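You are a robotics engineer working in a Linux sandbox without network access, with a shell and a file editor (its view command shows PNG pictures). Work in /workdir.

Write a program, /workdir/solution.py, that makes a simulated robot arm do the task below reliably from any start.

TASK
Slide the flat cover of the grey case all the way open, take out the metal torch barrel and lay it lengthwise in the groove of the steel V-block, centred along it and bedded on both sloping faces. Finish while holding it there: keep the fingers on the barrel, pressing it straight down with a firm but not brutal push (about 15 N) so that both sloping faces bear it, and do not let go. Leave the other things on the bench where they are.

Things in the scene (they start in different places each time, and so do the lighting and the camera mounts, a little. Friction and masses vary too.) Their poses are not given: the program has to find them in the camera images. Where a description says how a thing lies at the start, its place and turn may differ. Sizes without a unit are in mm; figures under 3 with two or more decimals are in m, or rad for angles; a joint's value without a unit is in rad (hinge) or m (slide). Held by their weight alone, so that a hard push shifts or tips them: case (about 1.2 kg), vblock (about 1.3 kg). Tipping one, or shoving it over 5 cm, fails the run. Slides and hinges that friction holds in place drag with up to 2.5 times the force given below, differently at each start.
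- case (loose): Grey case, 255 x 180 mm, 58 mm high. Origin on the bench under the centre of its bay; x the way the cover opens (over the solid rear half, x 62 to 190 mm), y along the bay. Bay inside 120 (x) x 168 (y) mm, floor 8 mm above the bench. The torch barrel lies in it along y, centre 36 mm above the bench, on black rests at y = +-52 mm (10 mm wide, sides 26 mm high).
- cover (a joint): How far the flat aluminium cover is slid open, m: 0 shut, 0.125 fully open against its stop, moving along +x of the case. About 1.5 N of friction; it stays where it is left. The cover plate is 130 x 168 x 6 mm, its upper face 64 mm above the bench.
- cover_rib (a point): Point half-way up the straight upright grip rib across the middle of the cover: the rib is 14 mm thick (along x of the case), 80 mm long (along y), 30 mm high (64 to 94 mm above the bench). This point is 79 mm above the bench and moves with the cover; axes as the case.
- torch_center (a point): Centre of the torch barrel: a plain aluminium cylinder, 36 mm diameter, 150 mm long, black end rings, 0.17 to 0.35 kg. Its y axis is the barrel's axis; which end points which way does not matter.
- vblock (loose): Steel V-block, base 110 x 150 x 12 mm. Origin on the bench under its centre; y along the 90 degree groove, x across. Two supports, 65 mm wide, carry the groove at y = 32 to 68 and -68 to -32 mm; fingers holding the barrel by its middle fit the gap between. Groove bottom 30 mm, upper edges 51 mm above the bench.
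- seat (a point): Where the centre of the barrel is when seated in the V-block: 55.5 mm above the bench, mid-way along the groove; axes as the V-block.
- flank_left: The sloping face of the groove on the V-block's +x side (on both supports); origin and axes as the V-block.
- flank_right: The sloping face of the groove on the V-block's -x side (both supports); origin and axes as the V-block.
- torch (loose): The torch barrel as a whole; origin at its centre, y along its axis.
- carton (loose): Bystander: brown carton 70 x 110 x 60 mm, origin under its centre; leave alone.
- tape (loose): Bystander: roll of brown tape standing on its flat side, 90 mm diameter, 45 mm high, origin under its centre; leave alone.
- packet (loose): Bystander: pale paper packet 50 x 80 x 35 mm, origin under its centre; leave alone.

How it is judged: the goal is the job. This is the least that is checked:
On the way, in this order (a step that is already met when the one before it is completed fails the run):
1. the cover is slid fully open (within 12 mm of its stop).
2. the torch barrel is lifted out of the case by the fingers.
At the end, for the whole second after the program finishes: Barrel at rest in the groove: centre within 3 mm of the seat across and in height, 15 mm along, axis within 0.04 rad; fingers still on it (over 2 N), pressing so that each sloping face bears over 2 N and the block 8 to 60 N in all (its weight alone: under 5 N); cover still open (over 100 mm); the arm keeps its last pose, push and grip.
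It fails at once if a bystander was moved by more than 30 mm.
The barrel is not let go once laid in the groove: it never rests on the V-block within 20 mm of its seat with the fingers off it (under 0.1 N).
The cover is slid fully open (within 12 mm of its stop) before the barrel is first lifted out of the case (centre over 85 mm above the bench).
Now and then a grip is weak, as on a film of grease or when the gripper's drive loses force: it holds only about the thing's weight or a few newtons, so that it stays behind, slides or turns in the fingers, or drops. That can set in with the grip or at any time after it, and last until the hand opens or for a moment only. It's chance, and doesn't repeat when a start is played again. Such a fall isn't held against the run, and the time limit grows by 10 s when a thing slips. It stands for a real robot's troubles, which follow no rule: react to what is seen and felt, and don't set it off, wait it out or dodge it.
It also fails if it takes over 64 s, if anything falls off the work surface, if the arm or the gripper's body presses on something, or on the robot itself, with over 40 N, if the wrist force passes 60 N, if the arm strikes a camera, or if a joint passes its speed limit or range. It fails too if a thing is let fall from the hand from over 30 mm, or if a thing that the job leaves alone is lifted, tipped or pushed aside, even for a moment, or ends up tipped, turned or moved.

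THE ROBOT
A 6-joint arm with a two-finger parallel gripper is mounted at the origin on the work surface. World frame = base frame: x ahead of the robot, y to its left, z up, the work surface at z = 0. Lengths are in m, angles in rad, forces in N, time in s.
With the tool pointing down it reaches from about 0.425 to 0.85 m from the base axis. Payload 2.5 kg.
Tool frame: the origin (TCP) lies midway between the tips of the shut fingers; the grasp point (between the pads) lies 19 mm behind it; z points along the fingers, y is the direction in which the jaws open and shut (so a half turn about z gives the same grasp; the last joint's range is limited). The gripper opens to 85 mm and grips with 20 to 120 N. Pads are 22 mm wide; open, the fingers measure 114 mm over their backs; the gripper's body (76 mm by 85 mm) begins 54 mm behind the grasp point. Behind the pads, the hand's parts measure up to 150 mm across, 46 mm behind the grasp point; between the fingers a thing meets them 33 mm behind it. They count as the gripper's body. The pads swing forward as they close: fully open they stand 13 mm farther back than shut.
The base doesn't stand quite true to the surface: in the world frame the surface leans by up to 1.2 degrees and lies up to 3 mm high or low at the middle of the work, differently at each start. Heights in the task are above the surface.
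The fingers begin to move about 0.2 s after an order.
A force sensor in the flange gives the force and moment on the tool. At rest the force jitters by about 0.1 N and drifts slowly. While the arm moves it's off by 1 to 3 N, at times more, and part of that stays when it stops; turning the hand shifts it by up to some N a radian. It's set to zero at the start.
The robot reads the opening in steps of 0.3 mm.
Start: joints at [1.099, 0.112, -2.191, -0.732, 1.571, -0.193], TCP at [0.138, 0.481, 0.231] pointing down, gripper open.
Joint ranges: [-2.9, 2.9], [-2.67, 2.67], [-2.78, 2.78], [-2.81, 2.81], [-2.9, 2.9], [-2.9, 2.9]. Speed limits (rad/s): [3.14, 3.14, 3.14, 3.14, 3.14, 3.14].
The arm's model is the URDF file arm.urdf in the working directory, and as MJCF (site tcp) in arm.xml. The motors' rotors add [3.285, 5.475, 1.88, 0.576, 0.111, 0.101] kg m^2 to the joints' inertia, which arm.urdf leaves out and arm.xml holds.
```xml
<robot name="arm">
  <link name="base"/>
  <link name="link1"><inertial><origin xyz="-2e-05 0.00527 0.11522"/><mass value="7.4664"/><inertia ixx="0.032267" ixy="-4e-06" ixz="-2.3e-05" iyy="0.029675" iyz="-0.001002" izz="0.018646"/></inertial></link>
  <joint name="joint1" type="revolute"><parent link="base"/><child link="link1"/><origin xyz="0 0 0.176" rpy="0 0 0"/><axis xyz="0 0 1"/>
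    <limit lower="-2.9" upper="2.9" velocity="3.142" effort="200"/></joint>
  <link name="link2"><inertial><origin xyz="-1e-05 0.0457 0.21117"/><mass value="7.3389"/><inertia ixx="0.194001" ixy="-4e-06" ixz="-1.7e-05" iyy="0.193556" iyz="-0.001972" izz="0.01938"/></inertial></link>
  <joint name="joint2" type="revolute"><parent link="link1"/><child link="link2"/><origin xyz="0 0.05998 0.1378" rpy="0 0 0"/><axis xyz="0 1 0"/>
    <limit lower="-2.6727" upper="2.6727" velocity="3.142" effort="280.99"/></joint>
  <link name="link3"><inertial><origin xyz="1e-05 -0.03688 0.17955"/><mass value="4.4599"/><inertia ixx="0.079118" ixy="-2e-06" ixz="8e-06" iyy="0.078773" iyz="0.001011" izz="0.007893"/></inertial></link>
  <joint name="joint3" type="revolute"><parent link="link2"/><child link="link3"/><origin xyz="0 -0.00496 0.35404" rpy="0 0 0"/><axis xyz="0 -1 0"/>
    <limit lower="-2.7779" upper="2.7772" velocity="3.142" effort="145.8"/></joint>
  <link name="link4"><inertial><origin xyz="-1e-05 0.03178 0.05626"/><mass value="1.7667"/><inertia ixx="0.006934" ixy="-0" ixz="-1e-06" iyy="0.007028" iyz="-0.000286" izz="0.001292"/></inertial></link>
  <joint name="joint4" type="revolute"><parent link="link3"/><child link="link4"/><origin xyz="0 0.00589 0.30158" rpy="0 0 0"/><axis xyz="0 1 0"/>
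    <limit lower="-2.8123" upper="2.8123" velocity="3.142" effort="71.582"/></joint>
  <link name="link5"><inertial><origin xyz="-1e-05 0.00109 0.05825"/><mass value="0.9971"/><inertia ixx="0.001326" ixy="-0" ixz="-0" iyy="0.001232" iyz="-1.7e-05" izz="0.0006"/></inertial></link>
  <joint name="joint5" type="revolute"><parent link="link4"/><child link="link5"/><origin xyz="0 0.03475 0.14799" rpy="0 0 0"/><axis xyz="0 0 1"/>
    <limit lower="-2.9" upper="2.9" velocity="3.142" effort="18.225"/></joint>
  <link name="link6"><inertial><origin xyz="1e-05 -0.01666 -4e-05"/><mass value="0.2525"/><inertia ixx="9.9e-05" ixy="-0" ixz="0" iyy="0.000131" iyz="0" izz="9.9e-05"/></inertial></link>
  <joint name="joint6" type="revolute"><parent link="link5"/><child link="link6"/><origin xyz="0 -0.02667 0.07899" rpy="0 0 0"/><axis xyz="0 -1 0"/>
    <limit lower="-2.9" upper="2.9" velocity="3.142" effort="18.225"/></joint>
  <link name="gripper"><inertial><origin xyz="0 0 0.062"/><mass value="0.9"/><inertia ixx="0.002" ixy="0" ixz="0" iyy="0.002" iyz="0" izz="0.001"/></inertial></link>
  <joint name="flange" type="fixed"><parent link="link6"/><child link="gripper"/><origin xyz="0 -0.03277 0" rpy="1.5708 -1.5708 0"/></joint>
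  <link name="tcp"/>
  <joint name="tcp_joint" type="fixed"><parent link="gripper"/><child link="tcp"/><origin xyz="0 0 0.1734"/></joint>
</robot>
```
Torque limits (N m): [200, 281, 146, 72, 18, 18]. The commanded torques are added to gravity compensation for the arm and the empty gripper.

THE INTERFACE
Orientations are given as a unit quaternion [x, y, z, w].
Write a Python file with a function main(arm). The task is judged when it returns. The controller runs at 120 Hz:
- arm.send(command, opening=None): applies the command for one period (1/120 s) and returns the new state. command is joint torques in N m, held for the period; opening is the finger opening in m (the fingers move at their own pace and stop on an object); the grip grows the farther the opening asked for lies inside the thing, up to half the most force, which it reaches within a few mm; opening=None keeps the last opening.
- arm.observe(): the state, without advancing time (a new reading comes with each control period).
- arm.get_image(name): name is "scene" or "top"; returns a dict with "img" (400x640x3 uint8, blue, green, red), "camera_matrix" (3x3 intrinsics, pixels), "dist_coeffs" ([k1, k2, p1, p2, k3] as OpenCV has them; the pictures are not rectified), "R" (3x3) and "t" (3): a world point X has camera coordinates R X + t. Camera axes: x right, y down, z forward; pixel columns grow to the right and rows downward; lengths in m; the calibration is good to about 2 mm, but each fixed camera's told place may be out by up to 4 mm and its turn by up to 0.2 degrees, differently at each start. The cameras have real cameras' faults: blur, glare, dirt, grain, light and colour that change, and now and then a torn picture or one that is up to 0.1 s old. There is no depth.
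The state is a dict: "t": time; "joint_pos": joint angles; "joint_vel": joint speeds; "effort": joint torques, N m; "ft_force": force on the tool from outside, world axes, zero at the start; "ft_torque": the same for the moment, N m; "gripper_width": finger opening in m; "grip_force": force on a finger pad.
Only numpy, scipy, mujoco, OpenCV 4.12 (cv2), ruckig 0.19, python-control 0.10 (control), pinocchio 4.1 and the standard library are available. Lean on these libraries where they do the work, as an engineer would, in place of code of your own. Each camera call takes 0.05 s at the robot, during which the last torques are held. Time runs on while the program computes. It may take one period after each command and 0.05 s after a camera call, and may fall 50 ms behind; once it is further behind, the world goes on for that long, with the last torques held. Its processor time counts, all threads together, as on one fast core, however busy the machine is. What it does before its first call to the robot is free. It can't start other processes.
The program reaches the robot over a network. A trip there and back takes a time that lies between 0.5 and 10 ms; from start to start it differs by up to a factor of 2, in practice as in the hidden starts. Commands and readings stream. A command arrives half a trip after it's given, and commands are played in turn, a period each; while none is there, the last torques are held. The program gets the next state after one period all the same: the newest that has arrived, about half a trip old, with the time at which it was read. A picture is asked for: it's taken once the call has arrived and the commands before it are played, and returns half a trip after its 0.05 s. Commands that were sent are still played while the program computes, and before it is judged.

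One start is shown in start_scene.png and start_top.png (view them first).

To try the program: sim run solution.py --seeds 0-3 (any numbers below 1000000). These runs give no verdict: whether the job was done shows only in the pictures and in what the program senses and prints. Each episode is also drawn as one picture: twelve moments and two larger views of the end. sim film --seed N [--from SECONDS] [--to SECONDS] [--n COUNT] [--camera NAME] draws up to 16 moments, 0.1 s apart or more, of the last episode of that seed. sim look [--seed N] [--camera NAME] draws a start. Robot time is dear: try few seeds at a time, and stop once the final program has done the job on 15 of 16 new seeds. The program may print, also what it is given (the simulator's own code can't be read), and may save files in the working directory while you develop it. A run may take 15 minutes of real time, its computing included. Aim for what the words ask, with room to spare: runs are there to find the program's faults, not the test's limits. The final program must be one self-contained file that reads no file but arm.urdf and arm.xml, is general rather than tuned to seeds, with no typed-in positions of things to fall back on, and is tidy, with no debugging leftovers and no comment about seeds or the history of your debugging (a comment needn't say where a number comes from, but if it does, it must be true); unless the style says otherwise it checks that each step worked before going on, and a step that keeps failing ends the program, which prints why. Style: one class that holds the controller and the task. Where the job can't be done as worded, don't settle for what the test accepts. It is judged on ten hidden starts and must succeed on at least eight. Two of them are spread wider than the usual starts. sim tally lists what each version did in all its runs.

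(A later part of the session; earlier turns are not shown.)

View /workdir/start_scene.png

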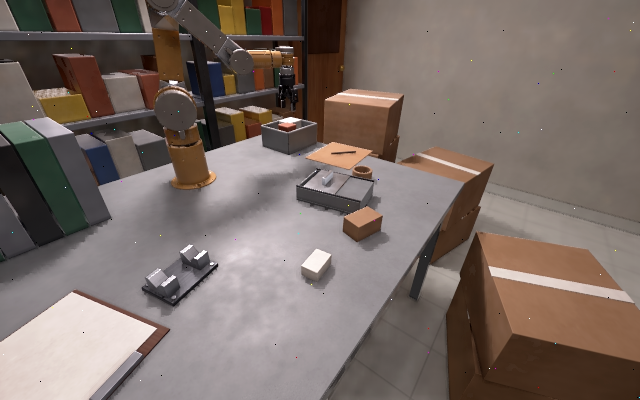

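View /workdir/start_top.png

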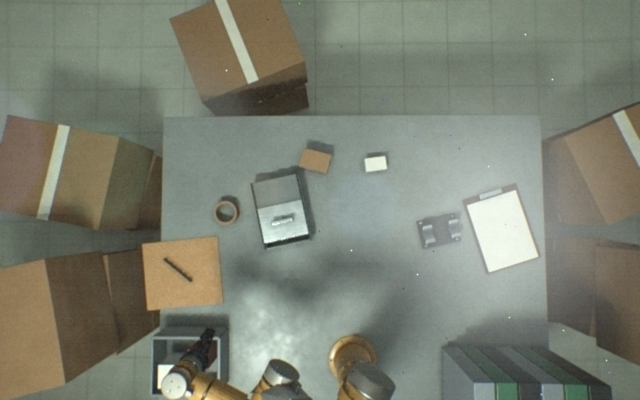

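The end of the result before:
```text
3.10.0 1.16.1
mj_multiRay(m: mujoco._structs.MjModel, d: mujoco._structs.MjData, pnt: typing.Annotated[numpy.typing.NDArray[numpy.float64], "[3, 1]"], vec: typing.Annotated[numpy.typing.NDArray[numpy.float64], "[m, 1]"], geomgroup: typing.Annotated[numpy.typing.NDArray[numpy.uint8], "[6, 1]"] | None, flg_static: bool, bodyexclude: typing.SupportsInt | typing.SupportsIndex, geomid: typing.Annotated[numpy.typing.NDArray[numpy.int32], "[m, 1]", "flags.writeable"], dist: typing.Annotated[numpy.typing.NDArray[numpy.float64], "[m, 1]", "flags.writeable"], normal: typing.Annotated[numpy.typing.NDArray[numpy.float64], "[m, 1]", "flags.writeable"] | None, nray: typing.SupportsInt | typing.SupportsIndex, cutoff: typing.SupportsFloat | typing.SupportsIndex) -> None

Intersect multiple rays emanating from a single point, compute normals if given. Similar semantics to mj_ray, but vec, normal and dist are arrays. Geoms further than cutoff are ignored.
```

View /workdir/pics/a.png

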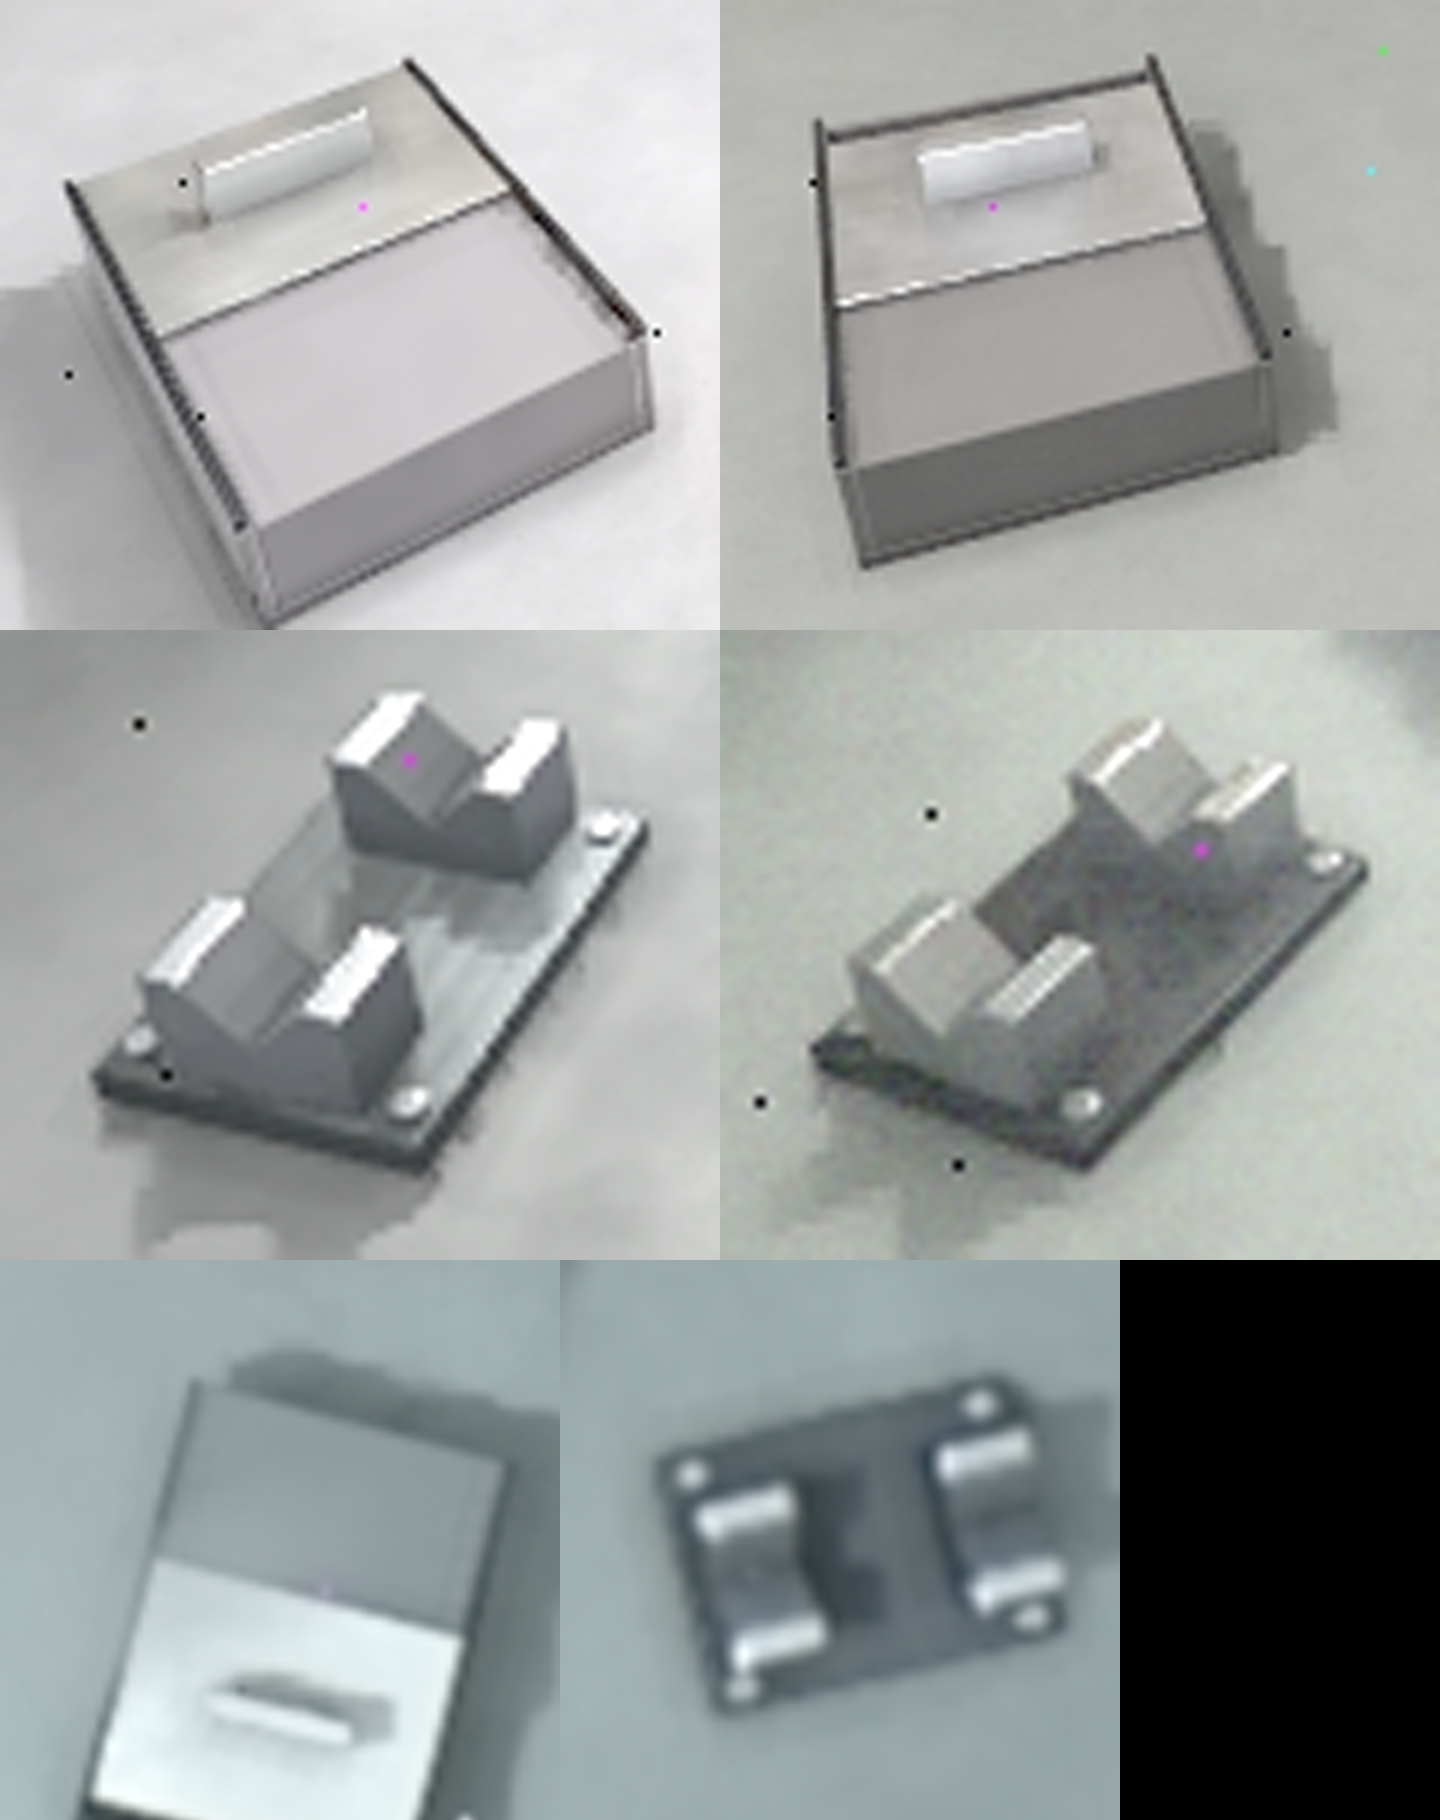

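```bash
cd /workdir; cat > dev/head.py <<'E'
"""Open the case, take out the torch barrel and press it into the V-block.

All poses are in the bench frame: the base frame turned so that z is opposite to gravity,
with z = 0 near the bench top. Things are found by fitting their shapes to both cameras at
once; heights, the cover's stop and the bedding in the groove are found by touch.
"""
import cv2
import numpy as np
import pinocchio as pin
from ruckig import InputParameter, Ruckig, Trajectory
from scipy.spatial.transform import Rotation

cv2.setNumThreads(1)

MM = 1e-3
DT = 1 / 120
UP = np.array([0.0, 0.0, 1.0])
REACH = (0.425, 0.85)

COVER_TRAVEL = 125 * MM
COVER_TOP = 64 * MM
RIB_TOP = 94 * MM
RIB_THICKNESS = 14 * MM
BARREL_RADIUS = 18 * MM
REST_HEIGHT = 36 * MM
SEAT_HEIGHT = 55.5 * MM

E
cat > dev/vision.py <<'E'

# ---------------------------------------------------------------- shapes (sizes in mm)

def prism(section, y0, y1, skip=()):
    """Faces (corners, outward normal) of a convex, anticlockwise (x, z) section drawn along y."""
    faces = [([(x, y, z) for x, z in section], (0, side, 0)) for y, side in ((y0, -1), (y1, 1))]
    for (xa, za), (xb, zb) in zip(section, section[1:] + section[:1]):
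        corners = [(xa, y0, za), (xb, y0, zb), (xb, y1, zb), (xa, y1, za)]
        faces.append((corners, (zb - za, 0, xa - xb)))
    return [face for i, face in enumerate(faces) if i not in skip]


def box(x0, x1, y0, y1, z0, z1, skip=()):
    """Faces of a box, in the order -y, +y, bottom, +x, top, -x."""
    return prism([(x0, z0), (x1, z0), (x1, z1), (x0, z1)], y0, y1, skip)


def solid(*layers):
    """Pack layers of convex parts into arrays. Later layers are painted over earlier ones."""
    rows = []
    for level, parts in enumerate(layers):
        for part in parts:
            centre = np.vstack([corners for corners, _ in part]).mean(0)
            rows += [(corners + corners[-1:] * (12 - len(corners)), normal, centre, level)
                     for corners, normal in part]
    corners, normals, centres, levels = (np.array(column, float) for column in zip(*rows))
    return corners * MM, normals, centres * MM, levels


ROUND = [(18 * np.cos(a), 18 * np.sin(a)) for a in np.arange(12) * np.pi / 6]
V_HALVES = ([(0, 12), (30, 12), (32.5, 40), (21, 51), (0, 30)],
            [(-30, 12), (0, 12), (0, 30), (-21, 51), (-32.5, 40)])
BARREL = solid([prism(ROUND, -75, -67), prism(ROUND, -67, 67), prism(ROUND, 67, 75)])
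BAY = solid([[(corners, np.negative(n)) for corners, n in box(-60, 60, -84, 84, 8, 58)]],
            [box(-26, 26, y - 5, y + 5, 8, 26) for y in (-52, 52)])
SHELL = solid([box(-65, 190, -90, 90, 0, 58, skip=(4,))],
              [box(x0, x1, -90, 90, 58, 58.01, skip=(0, 1, 2, 3, 5))
               for x0, x1 in ((-65, -60), (60, 190))],
              [box(-65, 190, y - 3, y + 3, 58, 64) for y in (-87, 87)])
COVER = solid([box(-65, 65, -84, 84, 58, 64, skip=(0, 1))], [box(-7, 7, -40, 40, 64, 94)])
VBLOCK = solid([box(-55, 55, -75, 75, 0, 12)],
               [box(x - 5, x + 5, y - 5, y + 5, 12, 15, skip=(0, 1, 2, 3, 5))
                for x in (-44, 44) for y in (-64, 64)],
               [prism(half, y - 18, y + 18) for half in V_HALVES for y in (-50, 50)])

# Level edges for the coarse search: (axis it runs along, offset across, from, to, height).
CASE_EDGES = ([(0, y, -65, 190, 62) for y in (-87, 87)]
              + [(1, x, -84, 84, 62) for x in (-65, 190)]
              + [(0, y, -65, 190, 0) for y in (-90, 90)]
              + [(1, x, -90, 90, 0) for x in (-65, 190)])
VBLOCK_EDGES = ([(0, y, -55, 55, 8) for y in (-75, 75)] + [(1, x, -75, 75, 8) for x in (-55, 55)]
                + [(0, y, -30, 30, 45) for y in (-68, -32, 32, 68)]
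                + [(1, x, y - 18, y + 18, 45) for x in (-30, 30) for y in (-50, 50)])


def turn(yaw, tilt=0.0):
    """Rotation by yaw about the vertical, after a tilt that raises the +y end."""
    return pin.rpy.rpyToMatrix(float(tilt), 0.0, float(yaw))


def case_shape(p):
    """p: x, y, z, yaw, opening of the cover, place of the barrel along the bay."""
    rot = turn(p[3])
    return [(BAY, p[:3], rot), (BARREL, p[:3] + rot @ [0, p[5], REST_HEIGHT], rot),
            (SHELL, p[:3], rot), (COVER, p[:3] + rot @ [p[4], 0, 0], rot)]


def vblock_shape(p):
    """p: x, y, z, yaw."""
    return [(VBLOCK, p[:3], turn(p[3]))]


def barrel_shape(p):
    """p: x, y, z of the centre, yaw, tilt."""
    return [(BARREL, p[:3], turn(p[3], p[4]))]


# ---------------------------------------------------------------- vision

def make_view(shots, bench):
    """Merge one camera's shots into a clean, undistorted grey picture with its projection."""
    shot = shots[0]
    grey = np.median([s["img"].mean(2, dtype=np.float32) for s in shots], axis=0)
    smooth = cv2.medianBlur(grey, 3)
    ring = np.ones((3, 3), np.uint8)
    ring[1, 1] = 0
    stuck = (grey > cv2.dilate(grey, ring) + 15) | (grey < cv2.erode(grey, ring) - 15)
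    grey[stuck] = smooth[stuck]
    k = shot["camera_matrix"]
    maps = cv2.initUndistortRectifyMap(k, shot["dist_coeffs"], None, k, grey.shape[::-1], cv2.CV_32F)
    rot, shift = shot["R"] @ bench.rotation, shot["R"] @ bench.translation + shot["t"]
    return {"grey": cv2.remap(grey, *maps, cv2.INTER_CUBIC, borderMode=cv2.BORDER_REPLICATE),
            "P": k @ np.column_stack([rot, shift]), "eye": -rot.T @ shift}


def project(view, points):
    h = points @ view["P"][:, :3].T + view["P"][:, 3]
    return h[..., :2] / h[..., 2:]


def edge_evidence(view, rot, corner, cell, size, height):
    """How clearly edges run along the x and y of a level grid turned by rot, at that height."""
    plane = np.zeros((4, 3))
    plane[:3, :2] = rot[:, :2] * cell
    plane[:, 2] = *(rot @ [*corner, height]), 1
    flat = cv2.warpPerspective(view["grey"], view["P"] @ plane, (size, size),
                               flags=cv2.INTER_LINEAR | cv2.WARP_INVERSE_MAP,
                               borderMode=cv2.BORDER_REPLICATE)
    flat = cv2.GaussianBlur(flat, (0, 0), 0.7)
    gx, gy = (cv2.Sobel(flat, cv2.CV_32F, 1 - i, i, scale=1 / 8) ** 2 for i in (0, 1))
    along_x = (gy - gx) / (gx + gy + 2.0 ** 2)
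    return (cv2.dilate(along_x, np.ones((3, 1))), cv2.dilate(-along_x, np.ones((1, 3))))


def search(views, edges, count, apart=0.04):
    """The best few (x, y, yaw) within reach for an outline that looks alike after a half turn."""
    cell, size = 5 * MM, 300
    found = []
    for yaw in np.radians(np.arange(-90, 90, 4)):
        rot = turn(yaw)
        corner = (rot.T @ [REACH[0], 0, 0])[:2] - cell * size / 2
        score = np.zeros((size, size), np.float32)
        for view in views:
            evidence = {h: edge_evidence(view, rot, corner, cell, size, h * MM)
                        for h in {edge[4] for edge in edges}}
            for axis, offset, start, end, height in edges:
                order = 1 - 2 * axis
                length = round((end - start) * MM / cell)
                mean = cv2.blur(evidence[height][axis], (length, 1)[::order])
                dx, dy = np.round(np.array([(start + end) / 2, offset]) * MM / cell).astype(int)[::order]
                score += np.roll(np.maximum(mean, 0), (-dy, -dx), (0, 1))
        rows, cols = np.nonzero((score == cv2.dilate(score, np.ones((7, 7)))) & (score > 1))
        places = (corner + cell * np.column_stack([cols, rows])) @ rot[:2, :2].T
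        radius = np.hypot(*places.T)
        ok = (radius > REACH[0] - 0.1) & (radius < REACH[1] + 0.1) & (places[:, 0] > 0.3 * radius)
        found.append(np.column_stack([score[rows, cols], places, np.full(len(rows), yaw)])[ok])
    found = np.vstack(found)
    best = []
    while len(found) and len(best) < count:
        top = found[found[:, 0].argmax()]
        best.append(top)
        found = found[(np.hypot(*(found[:, 1:3] - top[1:3]).T) > apart)
                      | (abs(np.sin(found[:, 3] - top[3])) > 0.4)]
    return best


def render(view, bodies, origin, size, fine):
    """Picture of face numbers (0 is the background), with fine x fine samples to a pixel."""
    labels = np.zeros((size[1] * fine, size[0] * fine), np.uint8)
    first = 1
    for (corners, normals, centres, levels), place, rot in bodies:
        eye = rot.T @ (view["eye"] - place)
        facing = np.einsum("ij,ij->i", normals, eye - corners[:, 0]) > 0
        pixels = (project(view, corners @ rot.T + place) - origin + 0.5) * fine - 0.5
        pixels = np.round(pixels * 16).astype(np.int32)
        for i in np.lexsort((-np.linalg.norm(centres - eye, axis=1), levels)):
            if facing[i]:
                cv2.fillConvexPoly(labels, pixels[i], int(first + i), cv2.LINE_8, 4)
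        first += len(levels)
    return labels


def compare(view, shape, p, steps, shift, blur, fine):
    """Linearised mismatch between a picture and a shape whose faces each take their best grey.

    Returns the normal equations for (p, image shift) and the share of the contrast explained.
    """
    bodies = shape(p)
    pixels = np.vstack([project(view, body[0].reshape(-1, 3) @ rot.T + place)
                        for body, place, rot in bodies]) + shift
    low = np.maximum(pixels.min(0).astype(int) - 8, 0)
    high = np.minimum(pixels.max(0).astype(int) + 9, view["grey"].shape[::-1])
    n = len(p) + 2
    if min(high - low) < 12:
        return np.zeros((n, n)), np.zeros(n), 0.0
    size = tuple(high - low)

    def band(image, lens=0.8):
        sharp = cv2.GaussianBlur(image, (0, 0), np.hypot(blur, lens))
        return sharp - cv2.blur(sharp, (int(4 * blur) * 2 + 5,) * 2)

    def paint(labels, greys):
        return cv2.resize(cv2.LUT(labels, greys), size, interpolation=cv2.INTER_AREA)

    labels = render(view, bodies, low - shift, size, fine)
    mask = cv2.dilate((labels[::fine, ::fine] > 0).astype(np.uint8), np.ones((3, 3)),
                      iterations=int(2 + blur)) > 0
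    faces = [f for f in np.flatnonzero(np.bincount(labels.ravel())) if f]
    one_hot = np.eye(256, dtype=np.float32)
    basis = np.column_stack([band(paint(labels, one_hot[f]))[mask] for f in faces]).astype(float)
    seen = band(view["grey"][low[1]:high[1], low[0]:high[0]], 0.0)[mask].astype(float)
    weight = np.ones_like(seen)
    for _ in range(3):
        weighted = basis.T * weight
        inverse = np.linalg.inv(weighted @ basis + 0.03 * np.eye(len(faces)))
        fitted = inverse @ (weighted @ seen)
        error = seen - basis @ fitted
        scale = max(np.mean(abs(error)), 0.25)
        weight = 1 / (1 + (error / (3 * scale)) ** 2)
    greys = np.zeros(256, np.float32)
    greys[faces] = fitted

    columns = []
    for step in np.diag(steps):
        ahead, behind = (paint(render(view, shape(p + s), low - shift, size, fine), greys)
                         for s in (step, -step))
        columns.append(band(ahead - behind)[mask] / (2 * step.sum()))
    columns += [-slope[mask] for slope in np.gradient(band(paint(labels, greys)))[::-1]]
    jac = np.column_stack(columns)
    jac -= basis @ (inverse @ (weighted @ jac))
    # Neighbouring pixels err together, so a patch of them counts as one reading.
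    weighted = jac.T * weight / (30 * (1 + blur ** 2) * scale ** 2)
    return weighted @ jac, weighted @ error, 1 - np.mean(abs(error)) / (np.mean(abs(seen)) + 0.05)


def fit(views, shape, guess, spread, blurs=(2, 2, 1.2, 1.2, 0.7, 0.5, 0.5, 0.5)):
    """Gauss-Newton fit of a shape to all views, each of which may be off by a pixel or so.

    Returns the parameters and the share of the contrast that they explain in each view.
    """
    n = len(guess)
    start = np.r_[guess, np.zeros(2 * len(views))]
    prior = 1 / np.r_[spread, np.ones(2 * len(views))] ** 2
    steps = np.where(np.arange(n) == 3, 0.02, 2 * MM)
    x = start.copy()
    for blur in blurs:
        hessian, gradient, shares = np.diag(prior), prior * (start - x), []
        for i, view in enumerate(views):
            index = np.r_[:n, n + 2 * i, n + 2 * i + 1]
            h, g, share = compare(view, shape, x[:n], steps, x[index[n:]], blur, 2 if blur > 1 else 4)
            hessian[np.ix_(index, index)] += h
            gradient[index] += g
            shares.append(share)
        x += np.linalg.solve(hessian, gradient)
    fit.shift = x[n:]
    return x[:n], np.array(shares)
E
cat > dev/tv.py <<'E'
import pickle,glob,time,sys,os
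os.environ['OPENBLAS_NUM_THREADS']='1'
exec(open('dev/head.py').read()+open('dev/vision.py').read())
np.set_printoptions(precision=3,suppress=True,linewidth=170)
m=pin.buildModelFromUrdf('arm.urdf'); dd=m.createData()
def load(f):
    d=pickle.load(open(f,'rb'))
    R=np.eye(3)
    if 'states' in d:
        S=d['states'];q=S[-1]['joint_pos']; e=np.mean([s['effort'] for s in S[5:]],0)
        A=[]
        for g in np.eye(3):
            m.gravity.linear=g; A.append(pin.computeGeneralizedGravity(m,dd,q).copy())
        g=np.linalg.lstsq(np.array(A).T,e,rcond=None)[0]
        R=Rotation.align_vectors([-g],[UP])[0].as_matrix()
    c=np.array([.55,0,0]); b=pin.SE3(R,UP*(c@R[:,2]))
    return [make_view(d[n],b) for n in ('top','scene')]
def overlay(v,bodies,shift,sz=300,half=50):
    c=(project(v,np.mean([b[1] for b in bodies],0)+[0,0,.03])).astype(int)-half
    fine=sz//(2*half)
    g=cv2.getRectSubPix(v['grey'],(2*half,2*half),tuple(map(float,c+half-.5)))
    g=cv2.resize(g,None,fx=fine,fy=fine,interpolation=cv2.INTER_CUBIC); g=cv2.normalize(g,None,0,255,cv2.NORM_MINMAX).astype(np.uint8)
    l=render(v,bodies,c-shift,(2*half,2*half),fine)
    e=(l!=np.roll(l,1,0))|(l!=np.roll(l,1,1))
    g=cv2.cvtColor(g,cv2.COLOR_GRAY2BGR); g[e]=g[e]*.5+[0,0,127]
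    return g
if __name__=='__main__':
  for f in sorted(glob.glob('data/cap*')):
    V=load(f); t=time.process_time()
    c=search(V,[(a,o-62.5*a,s-62.5*(1-a),e-62.5*(1-a),h) for a,o,s,e,h in CASE_EDGES],3); b=search(V,VBLOCK_EDGES,3)
    print(f[5:11],round(time.process_time()-t,2),*c,'\n           ',*b)
E
python dev/tv.py
```

```text
cap000 0.88 [11.804  0.564  0.26  -0.035] [11.044  0.498 -0.581  0.314] [ 8.935  0.605  0.225 -1.571] 
            [18.344  0.451 -0.185 -0.454] [11.973  0.794  0.071  0.244] [11.647  0.509  0.311  1.431]
cap001 0.87 [13.103  0.627 -0.193  0.035] [10.046  0.482 -0.581  0.314] [ 8.667  0.67  -0.19  -1.571] 
            [16.634  0.499  0.319 -0.105] [12.123  0.565 -0.24  -1.571] [11.945  0.71  -0.235 -1.571]
cap002 0.93 [13.137  0.561 -0.244 -0.314] [11.189  0.493 -0.582  0.314] [10.269  0.588 -0.283  1.222] 
            [17.24   0.485  0.283 -0.384] [13.427  0.467 -0.216 -0.384] [13.17   0.799  0.095  0.314]
cap003 0.82 [12.567  0.507  0.083 -0.244] [10.601  0.487 -0.579  0.314] [8.781 0.467 0.128 1.292] 
            [17.123  0.483 -0.212  0.244] [12.429  0.591  0.459  0.454] [12.31   0.781  0.053  0.175]
cap004 0.79 [13.47   0.56  -0.348 -0.244] [10.26   0.487 -0.579  0.314] [ 9.782  0.592 -0.381  1.292] 
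            [18.207  0.466  0.164 -0.454] [13.736  0.8    0.091  0.175] [13.28   0.487 -0.341 -0.175]
cap005 0.91 [12.322  0.477  0.206 -0.105] [ 9.835  0.527  0.205 -0.105] [ 9.283  0.487 -0.579  0.314] 
            [18.466  0.572 -0.195 -0.314] [12.324  0.782  0.06   0.593] [12.211  0.584 -0.197 -0.733]
cap006 0.75 [12.675  0.485  0.175  0.244] [10.312  0.489 -0.584  0.314] [ 8.184  0.514  0.229 -1.361] 
            [16.037  0.474 -0.181 -0.175] [12.275  0.519 -0.194 -0.384] [11.875  0.473 -0.22   1.222]
cap007 0.8 [12.494  0.529 -0.182 -0.384] [ 9.276  0.487 -0.579  0.314] [ 8.193  0.444 -0.178  1.152] 
            [16.75   0.398  0.212  0.314] [11.726  0.481 -0.168 -0.384] [11.578  0.426 -0.145 -0.454]
cap008 0.79 [12.512  0.456  0.169 -0.035] [10.058  0.49  -0.589  0.314] [8.31  0.512 0.19  1.431] 
            [17.29   0.391 -0.253 -0.175] [11.865  0.4    0.217  1.501] [11.777  0.86  -0.093  1.361]
cap009 0.87 [12.742  0.596  0.084 -0.593] [ 9.955  0.492 -0.578  0.314] [ 8.947  0.52   0.135 -0.524] 
            [16.425  0.555 -0.205  0.314] [13.512  0.838  0.146  0.454] [13.124  0.662  0.039 -0.593]
cap010 0.93 [12.931  0.445 -0.194  0.105] [ 9.61   0.489 -0.203 -1.431] [ 9.427  0.487 -0.579  0.314] 
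            [16.791  0.48   0.265  0.384] [13.608  0.497  0.226  0.524] [13.103  0.811  0.114  0.035]
cap011 0.93 [12.089  0.409  0.278 -0.105] [8.084 0.447 0.319 1.501] [7.701 0.368 0.325 1.501] 
            [15.9    0.54  -0.235 -0.384] [10.984  0.566 -0.211  1.222] [10.977  0.358  0.33   1.501]
cap012 0.92 [12.747  0.459 -0.176 -0.035] [10.36   0.492 -0.578  0.314] [10.06   0.495 -0.145 -1.571] 
            [18.392  0.519  0.171 -0.454] [12.962  0.377 -0.166 -0.105] [12.27   0.5   -0.215 -1.571]
cap013 0.9 [12.584  0.638 -0.124  0.733] [10.614  0.487 -0.579  0.314] [ 8.76   0.6   -0.085  0.803] 
            [16.744  0.54   0.302  0.244] [12.536  0.821 -0.17   0.942] [12.487  0.571 -0.13  -0.803]
cap014 0.86 [12.359  0.524 -0.117  0.035] [10.288  0.493 -0.582  0.314] [ 9.141  0.524 -0.164 -0.035] 
            [17.752  0.502  0.134 -0.524] [12.685  0.441 -0.101 -0.035] [12.073  0.47  -0.16  -1.571]
cap015 0.88 [11.779  0.614  0.159 -0.244] [10.083  0.492 -0.578  0.314] [7.754 0.561 0.206 1.361] 
            [18.636  0.367 -0.299 -0.175] [11.495  0.653  0.106  1.292] [11.438  0.595  0.164 -0.244]
cap016 0.81 [12.704  0.437 -0.205  0.035] [10.007  0.43  -0.155  0.035] [ 9.919  0.489 -0.584  0.314] 
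            [17.423  0.546  0.114  0.384] [12.082  0.34  -0.148  0.035] [11.912  0.512 -0.202  0.105]
cap017 0.86 [13.285  0.564 -0.245  0.035] [10.733  0.487 -0.579  0.314] [10.242  0.604 -0.249  0.035] 
            [15.904  0.436  0.323  0.105] [12.498  0.794  0.074  0.105] [12.087  0.644 -0.243  0.035]
cap018 0.83 [13.292  0.561 -0.194 -0.524] [ 9.927  0.487 -0.579  0.314] [ 8.985  0.476 -0.151 -0.524] 
            [16.164  0.384  0.319  0.035] [12.826  0.46  -0.162 -0.593] [12.094  0.487 -0.127 -0.384]
cap019 0.81 [12.576  0.506  0.288  0.175] [10.759  0.492 -0.578  0.314] [9.038 0.518 0.25  0.175] 
            [16.953  0.388 -0.175  0.105] [13.423  0.788  0.013  0.175] [11.432  0.797 -0.036  0.175]
```

```bash
cd /workdir; python - <<'E'
s=open('dev/vision.py').read()
s=s.replace('''CASE_EDGES = ([(0, y, -65, 190, 62) for y in (-87, 87)]
              + [(1, x, -84, 84, 62) for x in (-65, 190)]
              + [(0, y, -65, 190, 0) for y in (-90, 90)]
              + [(1, x, -90, 90, 0) for x in (-65, 190)])''','''CASE_MIDDLE = 62.5 * MM
CASE_EDGES = ([(0, y, -127, 127, z) for y in (-88, 88) for z in (0, 62)]
              + [(1, x, -88, 88, z) for x in (-127, 127) for z in (0, 62)])''')
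s=s.replace('''    greys = np.zeros(256, np.float32)
''','''    share = 1 - np.mean(abs(error)) / (np.mean(abs(seen)) + 0.05)
    if steps is None:
        return None, None, share

    greys = np.zeros(256, np.float32)
''').replace("greys[faces] = fitted\n\n","greys[faces] = fitted\n").replace("weighted @ error, 1 - np.mean(abs(error)) / (np.mean(abs(seen)) + 0.05)","weighted @ error, share")
s+='''

def likeness(views, shape, p):
    """Quick score of a guess."""
    return sum(compare(view, shape, np.array(p), None, np.zeros(2), 1.5, 2)[2] for view in views)


def find_case(views, floor=0.0):
    guesses = [np.r_[np.array([x, y, floor]) - turn(way)[:, 0] * CASE_MIDDLE, way, 10 * MM, 0]
               for _, x, y, yaw in search(views, CASE_EDGES, 3) for way in (yaw, yaw + np.pi)]
    guesses = [np.r_[g[:4], ajar, 0] for g in guesses for ajar in np.arange(0, 60, 12) * MM]
    guess = max(guesses, key=lambda g: likeness(views, case_shape, g))
    return fit(views, case_shape, guess, [0.02, 0.02, 0.003, 0.1, 0.02, 0.001])


def find_vblock(views, floor=0.0):
    guesses = [np.array([x, y, floor, yaw]) for _, x, y, yaw in search(views, VBLOCK_EDGES, 3)]
    guess = max(guesses, key=lambda g: likeness(views, vblock_shape, g))
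    return fit(views, vblock_shape, guess, [0.02, 0.02, 0.003, 0.1])
'''
open('dev/vision.py','w').write(s)
s=open('dev/tv.py').read()
s=s[:s.index("if __name__")]+'''if __name__=='__main__':
  ims=[]
  for f in sorted(glob.glob('data/cap*')):
    V=load(f); t=time.process_time()
    c,sc=find_case(V); s1=fit.shift; t1=time.process_time(); b,sb=find_vblock(V); s2=fit.shift
    print(f[5:11],round(t1-t,2),round(time.process_time()-t1,2),c*1000//1,sc,s1.round(1),b*1000//1,sb,s2.round(1))
    ims.append(np.hstack([overlay(V[i],case_shape(c),s1[2*i:2*i+2],240,60) for i in (0,1)]+[overlay(V[i],vblock_shape(b),s2[2*i:2*i+2],240,40) for i in (0,1)]))
  cv2.imwrite('pics/a.png',np.hstack([np.vstack(ims[4:12]),np.vstack(ims[12:20])]))
'''
open('dev/tv.py','w').write(s)
E
python dev/tv.py
```

View /workdir/pics/a.png

```text
cap000 0.86 0.63 [492. 259.   1. -28.  22.   0.] [0.631 0.437] [ 1.  -0.3 -0.7  0.9] [ 449. -178.   -3. -448.] [0.675 0.516] [ 0.9 -0.1 -0.6  0.7]
cap001 0.93 0.63 [ 568. -196.   -3.   21.    1.    0.] [0.701 0.529] [-1.9  2.2 -0.6 -0.9] [ 491.  316.   -2. -140.] [0.344 0.367] [-0.2 -0.1 -0.3  0.6]
cap002 0.96 0.58 [ 621. -256.    0. 2848.   -8.    0.] [0.517 0.443] [ 0.8  0.9 -1.5  1.1] [ 483.  283.   -3. -341.] [0.695 0.52 ] [ 0.3  0.2 -0.2  0.7]
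cap003 0.82 0.6 [ 445.  101.    3. -264.   28.    0.] [0.633 0.45 ] [ 1.6 -0.4 -1.6 -0.2] [ 485. -213.    1.  230.] [0.68  0.391] [-0.4 -0.9 -0.8 -0.5]
cap004 0.96 0.61 [ 499. -326.   -2. -269.   30.    0.] [0.684 0.505] [-0.2  2.6 -2.7  0.1] [ 465.  162.   -1. -459.] [0.675 0.398] [ 0.3  0.4 -0.7  0.6]
cap005 0.78 0.55 [416. 205.  -1. -86.  17.   0.] [0.676 0.447] [ 0.3  0.  -1.3 -0.9] [ 567. -194.    0. -329.] [0.642 0.373] [-0.1 -1.4 -0.4 -0.1]
cap006 0.85 0.58 [424. 155.   1. 225.   3.   0.] [0.648 0.42 ] [ 0.9  0.3 -0.4  0.3] [ 477. -183.    1. -168.] [0.655 0.377] [ 0.4  0.2  0.1 -0.4]
cap007 0.86 0.6 [ 462. -155.    2. -370.   12.    0.] [0.672 0.481] [ 1.5 -0.2 -1.   1.5] [400. 210.   2. 324.] [0.617 0.612] [ 0.6 -0.3 -0.3 -0.4]
cap008 0.88 0.68 [391. 168.  -1. -65.  16.   0.] [0.657 0.456] [-1.4  1.3  0.3  0.1] [ 385. -249.   -2. -126.] [0.626 0.484] [0.9 0.7 0.9 0.8]
cap009 0.89 0.67 [ 541.  125.    0. -566.   29.    0.] [0.664 0.537] [ 1.7  1.1 -0.8  0.1] [ 555. -209.    2.  339.] [0.645 0.37 ] [ 0.5  0.6  0.2 -0.3]
cap010 0.88 0.65 [ 376. -193.    7.  123.   17.    0.] [0.607 0.405] [ 0.6 -0.4 -0.5  2.5] [479. 259.   1. 416.] [0.625 0.497] [ 0.1 -1.  -1.  -0.8]
cap011 0.76 0.62 [341. 282.  -1. -83.  18.   0.] [0.66  0.424] [-1.   0.2  0.2 -0. ] [ 541. -236.   -2. -366.] [0.494 0.297] [-0.3  0.1 -0.3  0.8]
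cap012 0.93 0.6 [ 391. -171.    1.    5.   25.    0.] [0.689 0.615] [-0.9  0.8 -0.2  0.7] [ 518.  175.   -1. -388.] [0.696 0.501] [-0.4 -0.1  0.4  0.5]
cap013 0.88 0.61 [ 590. -170.   -2.  740.   16.    0.] [0.607 0.485] [-1.   0.7 -0.4 -0.8] [541. 297.   1. 217.] [0.69  0.582] [ 0.1  0.1  0.1 -0. ]
cap014 0.91 0.61 [ 458. -120.    0.   -4.   30.    0.] [0.669 0.515] [-0.6 -0.7 -1.3 -0.1] [ 498.  132.    0. -497.] [0.645 0.427] [-0.1 -0.7 -1.1  0.1]
cap015 0.86 0.64 [ 546.  170.   -2. -267.   26.    0.] [0.661 0.569] [-1.9 -0.1  0.3  0.7] [ 368. -297.   -4. -154.] [0.654 0.56 ] [-0.2  0.5 -0.8  0.5]
cap016 0.89 0.59 [ 370. -206.    8.   60.   24.    0.] [0.69  0.562] [-0.4  2.   1.9  1.5] [539. 114.   1. 355.] [0.693 0.462] [ 0.7  0.8  1.  -0. ]
cap017 0.94 0.6 [ 496. -245.    3.   17.    5.    0.] [0.666 0.59 ] [-2.  -0.   1.2  1.1] [436. 318.  -2.  81.] [0.641 0.524] [0.3 0.7 0.  0.1]
cap018 0.94 0.64 [ 495. -158.    4. -534.   27.    0.] [0.689 0.544] [-0.6 -2.  -0.   1.6] [384. 320.   0.  40.] [0.694 0.552] [ 0.  -0.4 -1.3 -0.7]
cap019 0.81 0.62 [441. 284.   2. 184.   2.   0.] [0.624 0.482] [ 1.3  0.3 -0.   2.4] [ 384. -175.   -3.  114.] [0.718 0.444] [-0.6  0.5 -0.   1.1]
```

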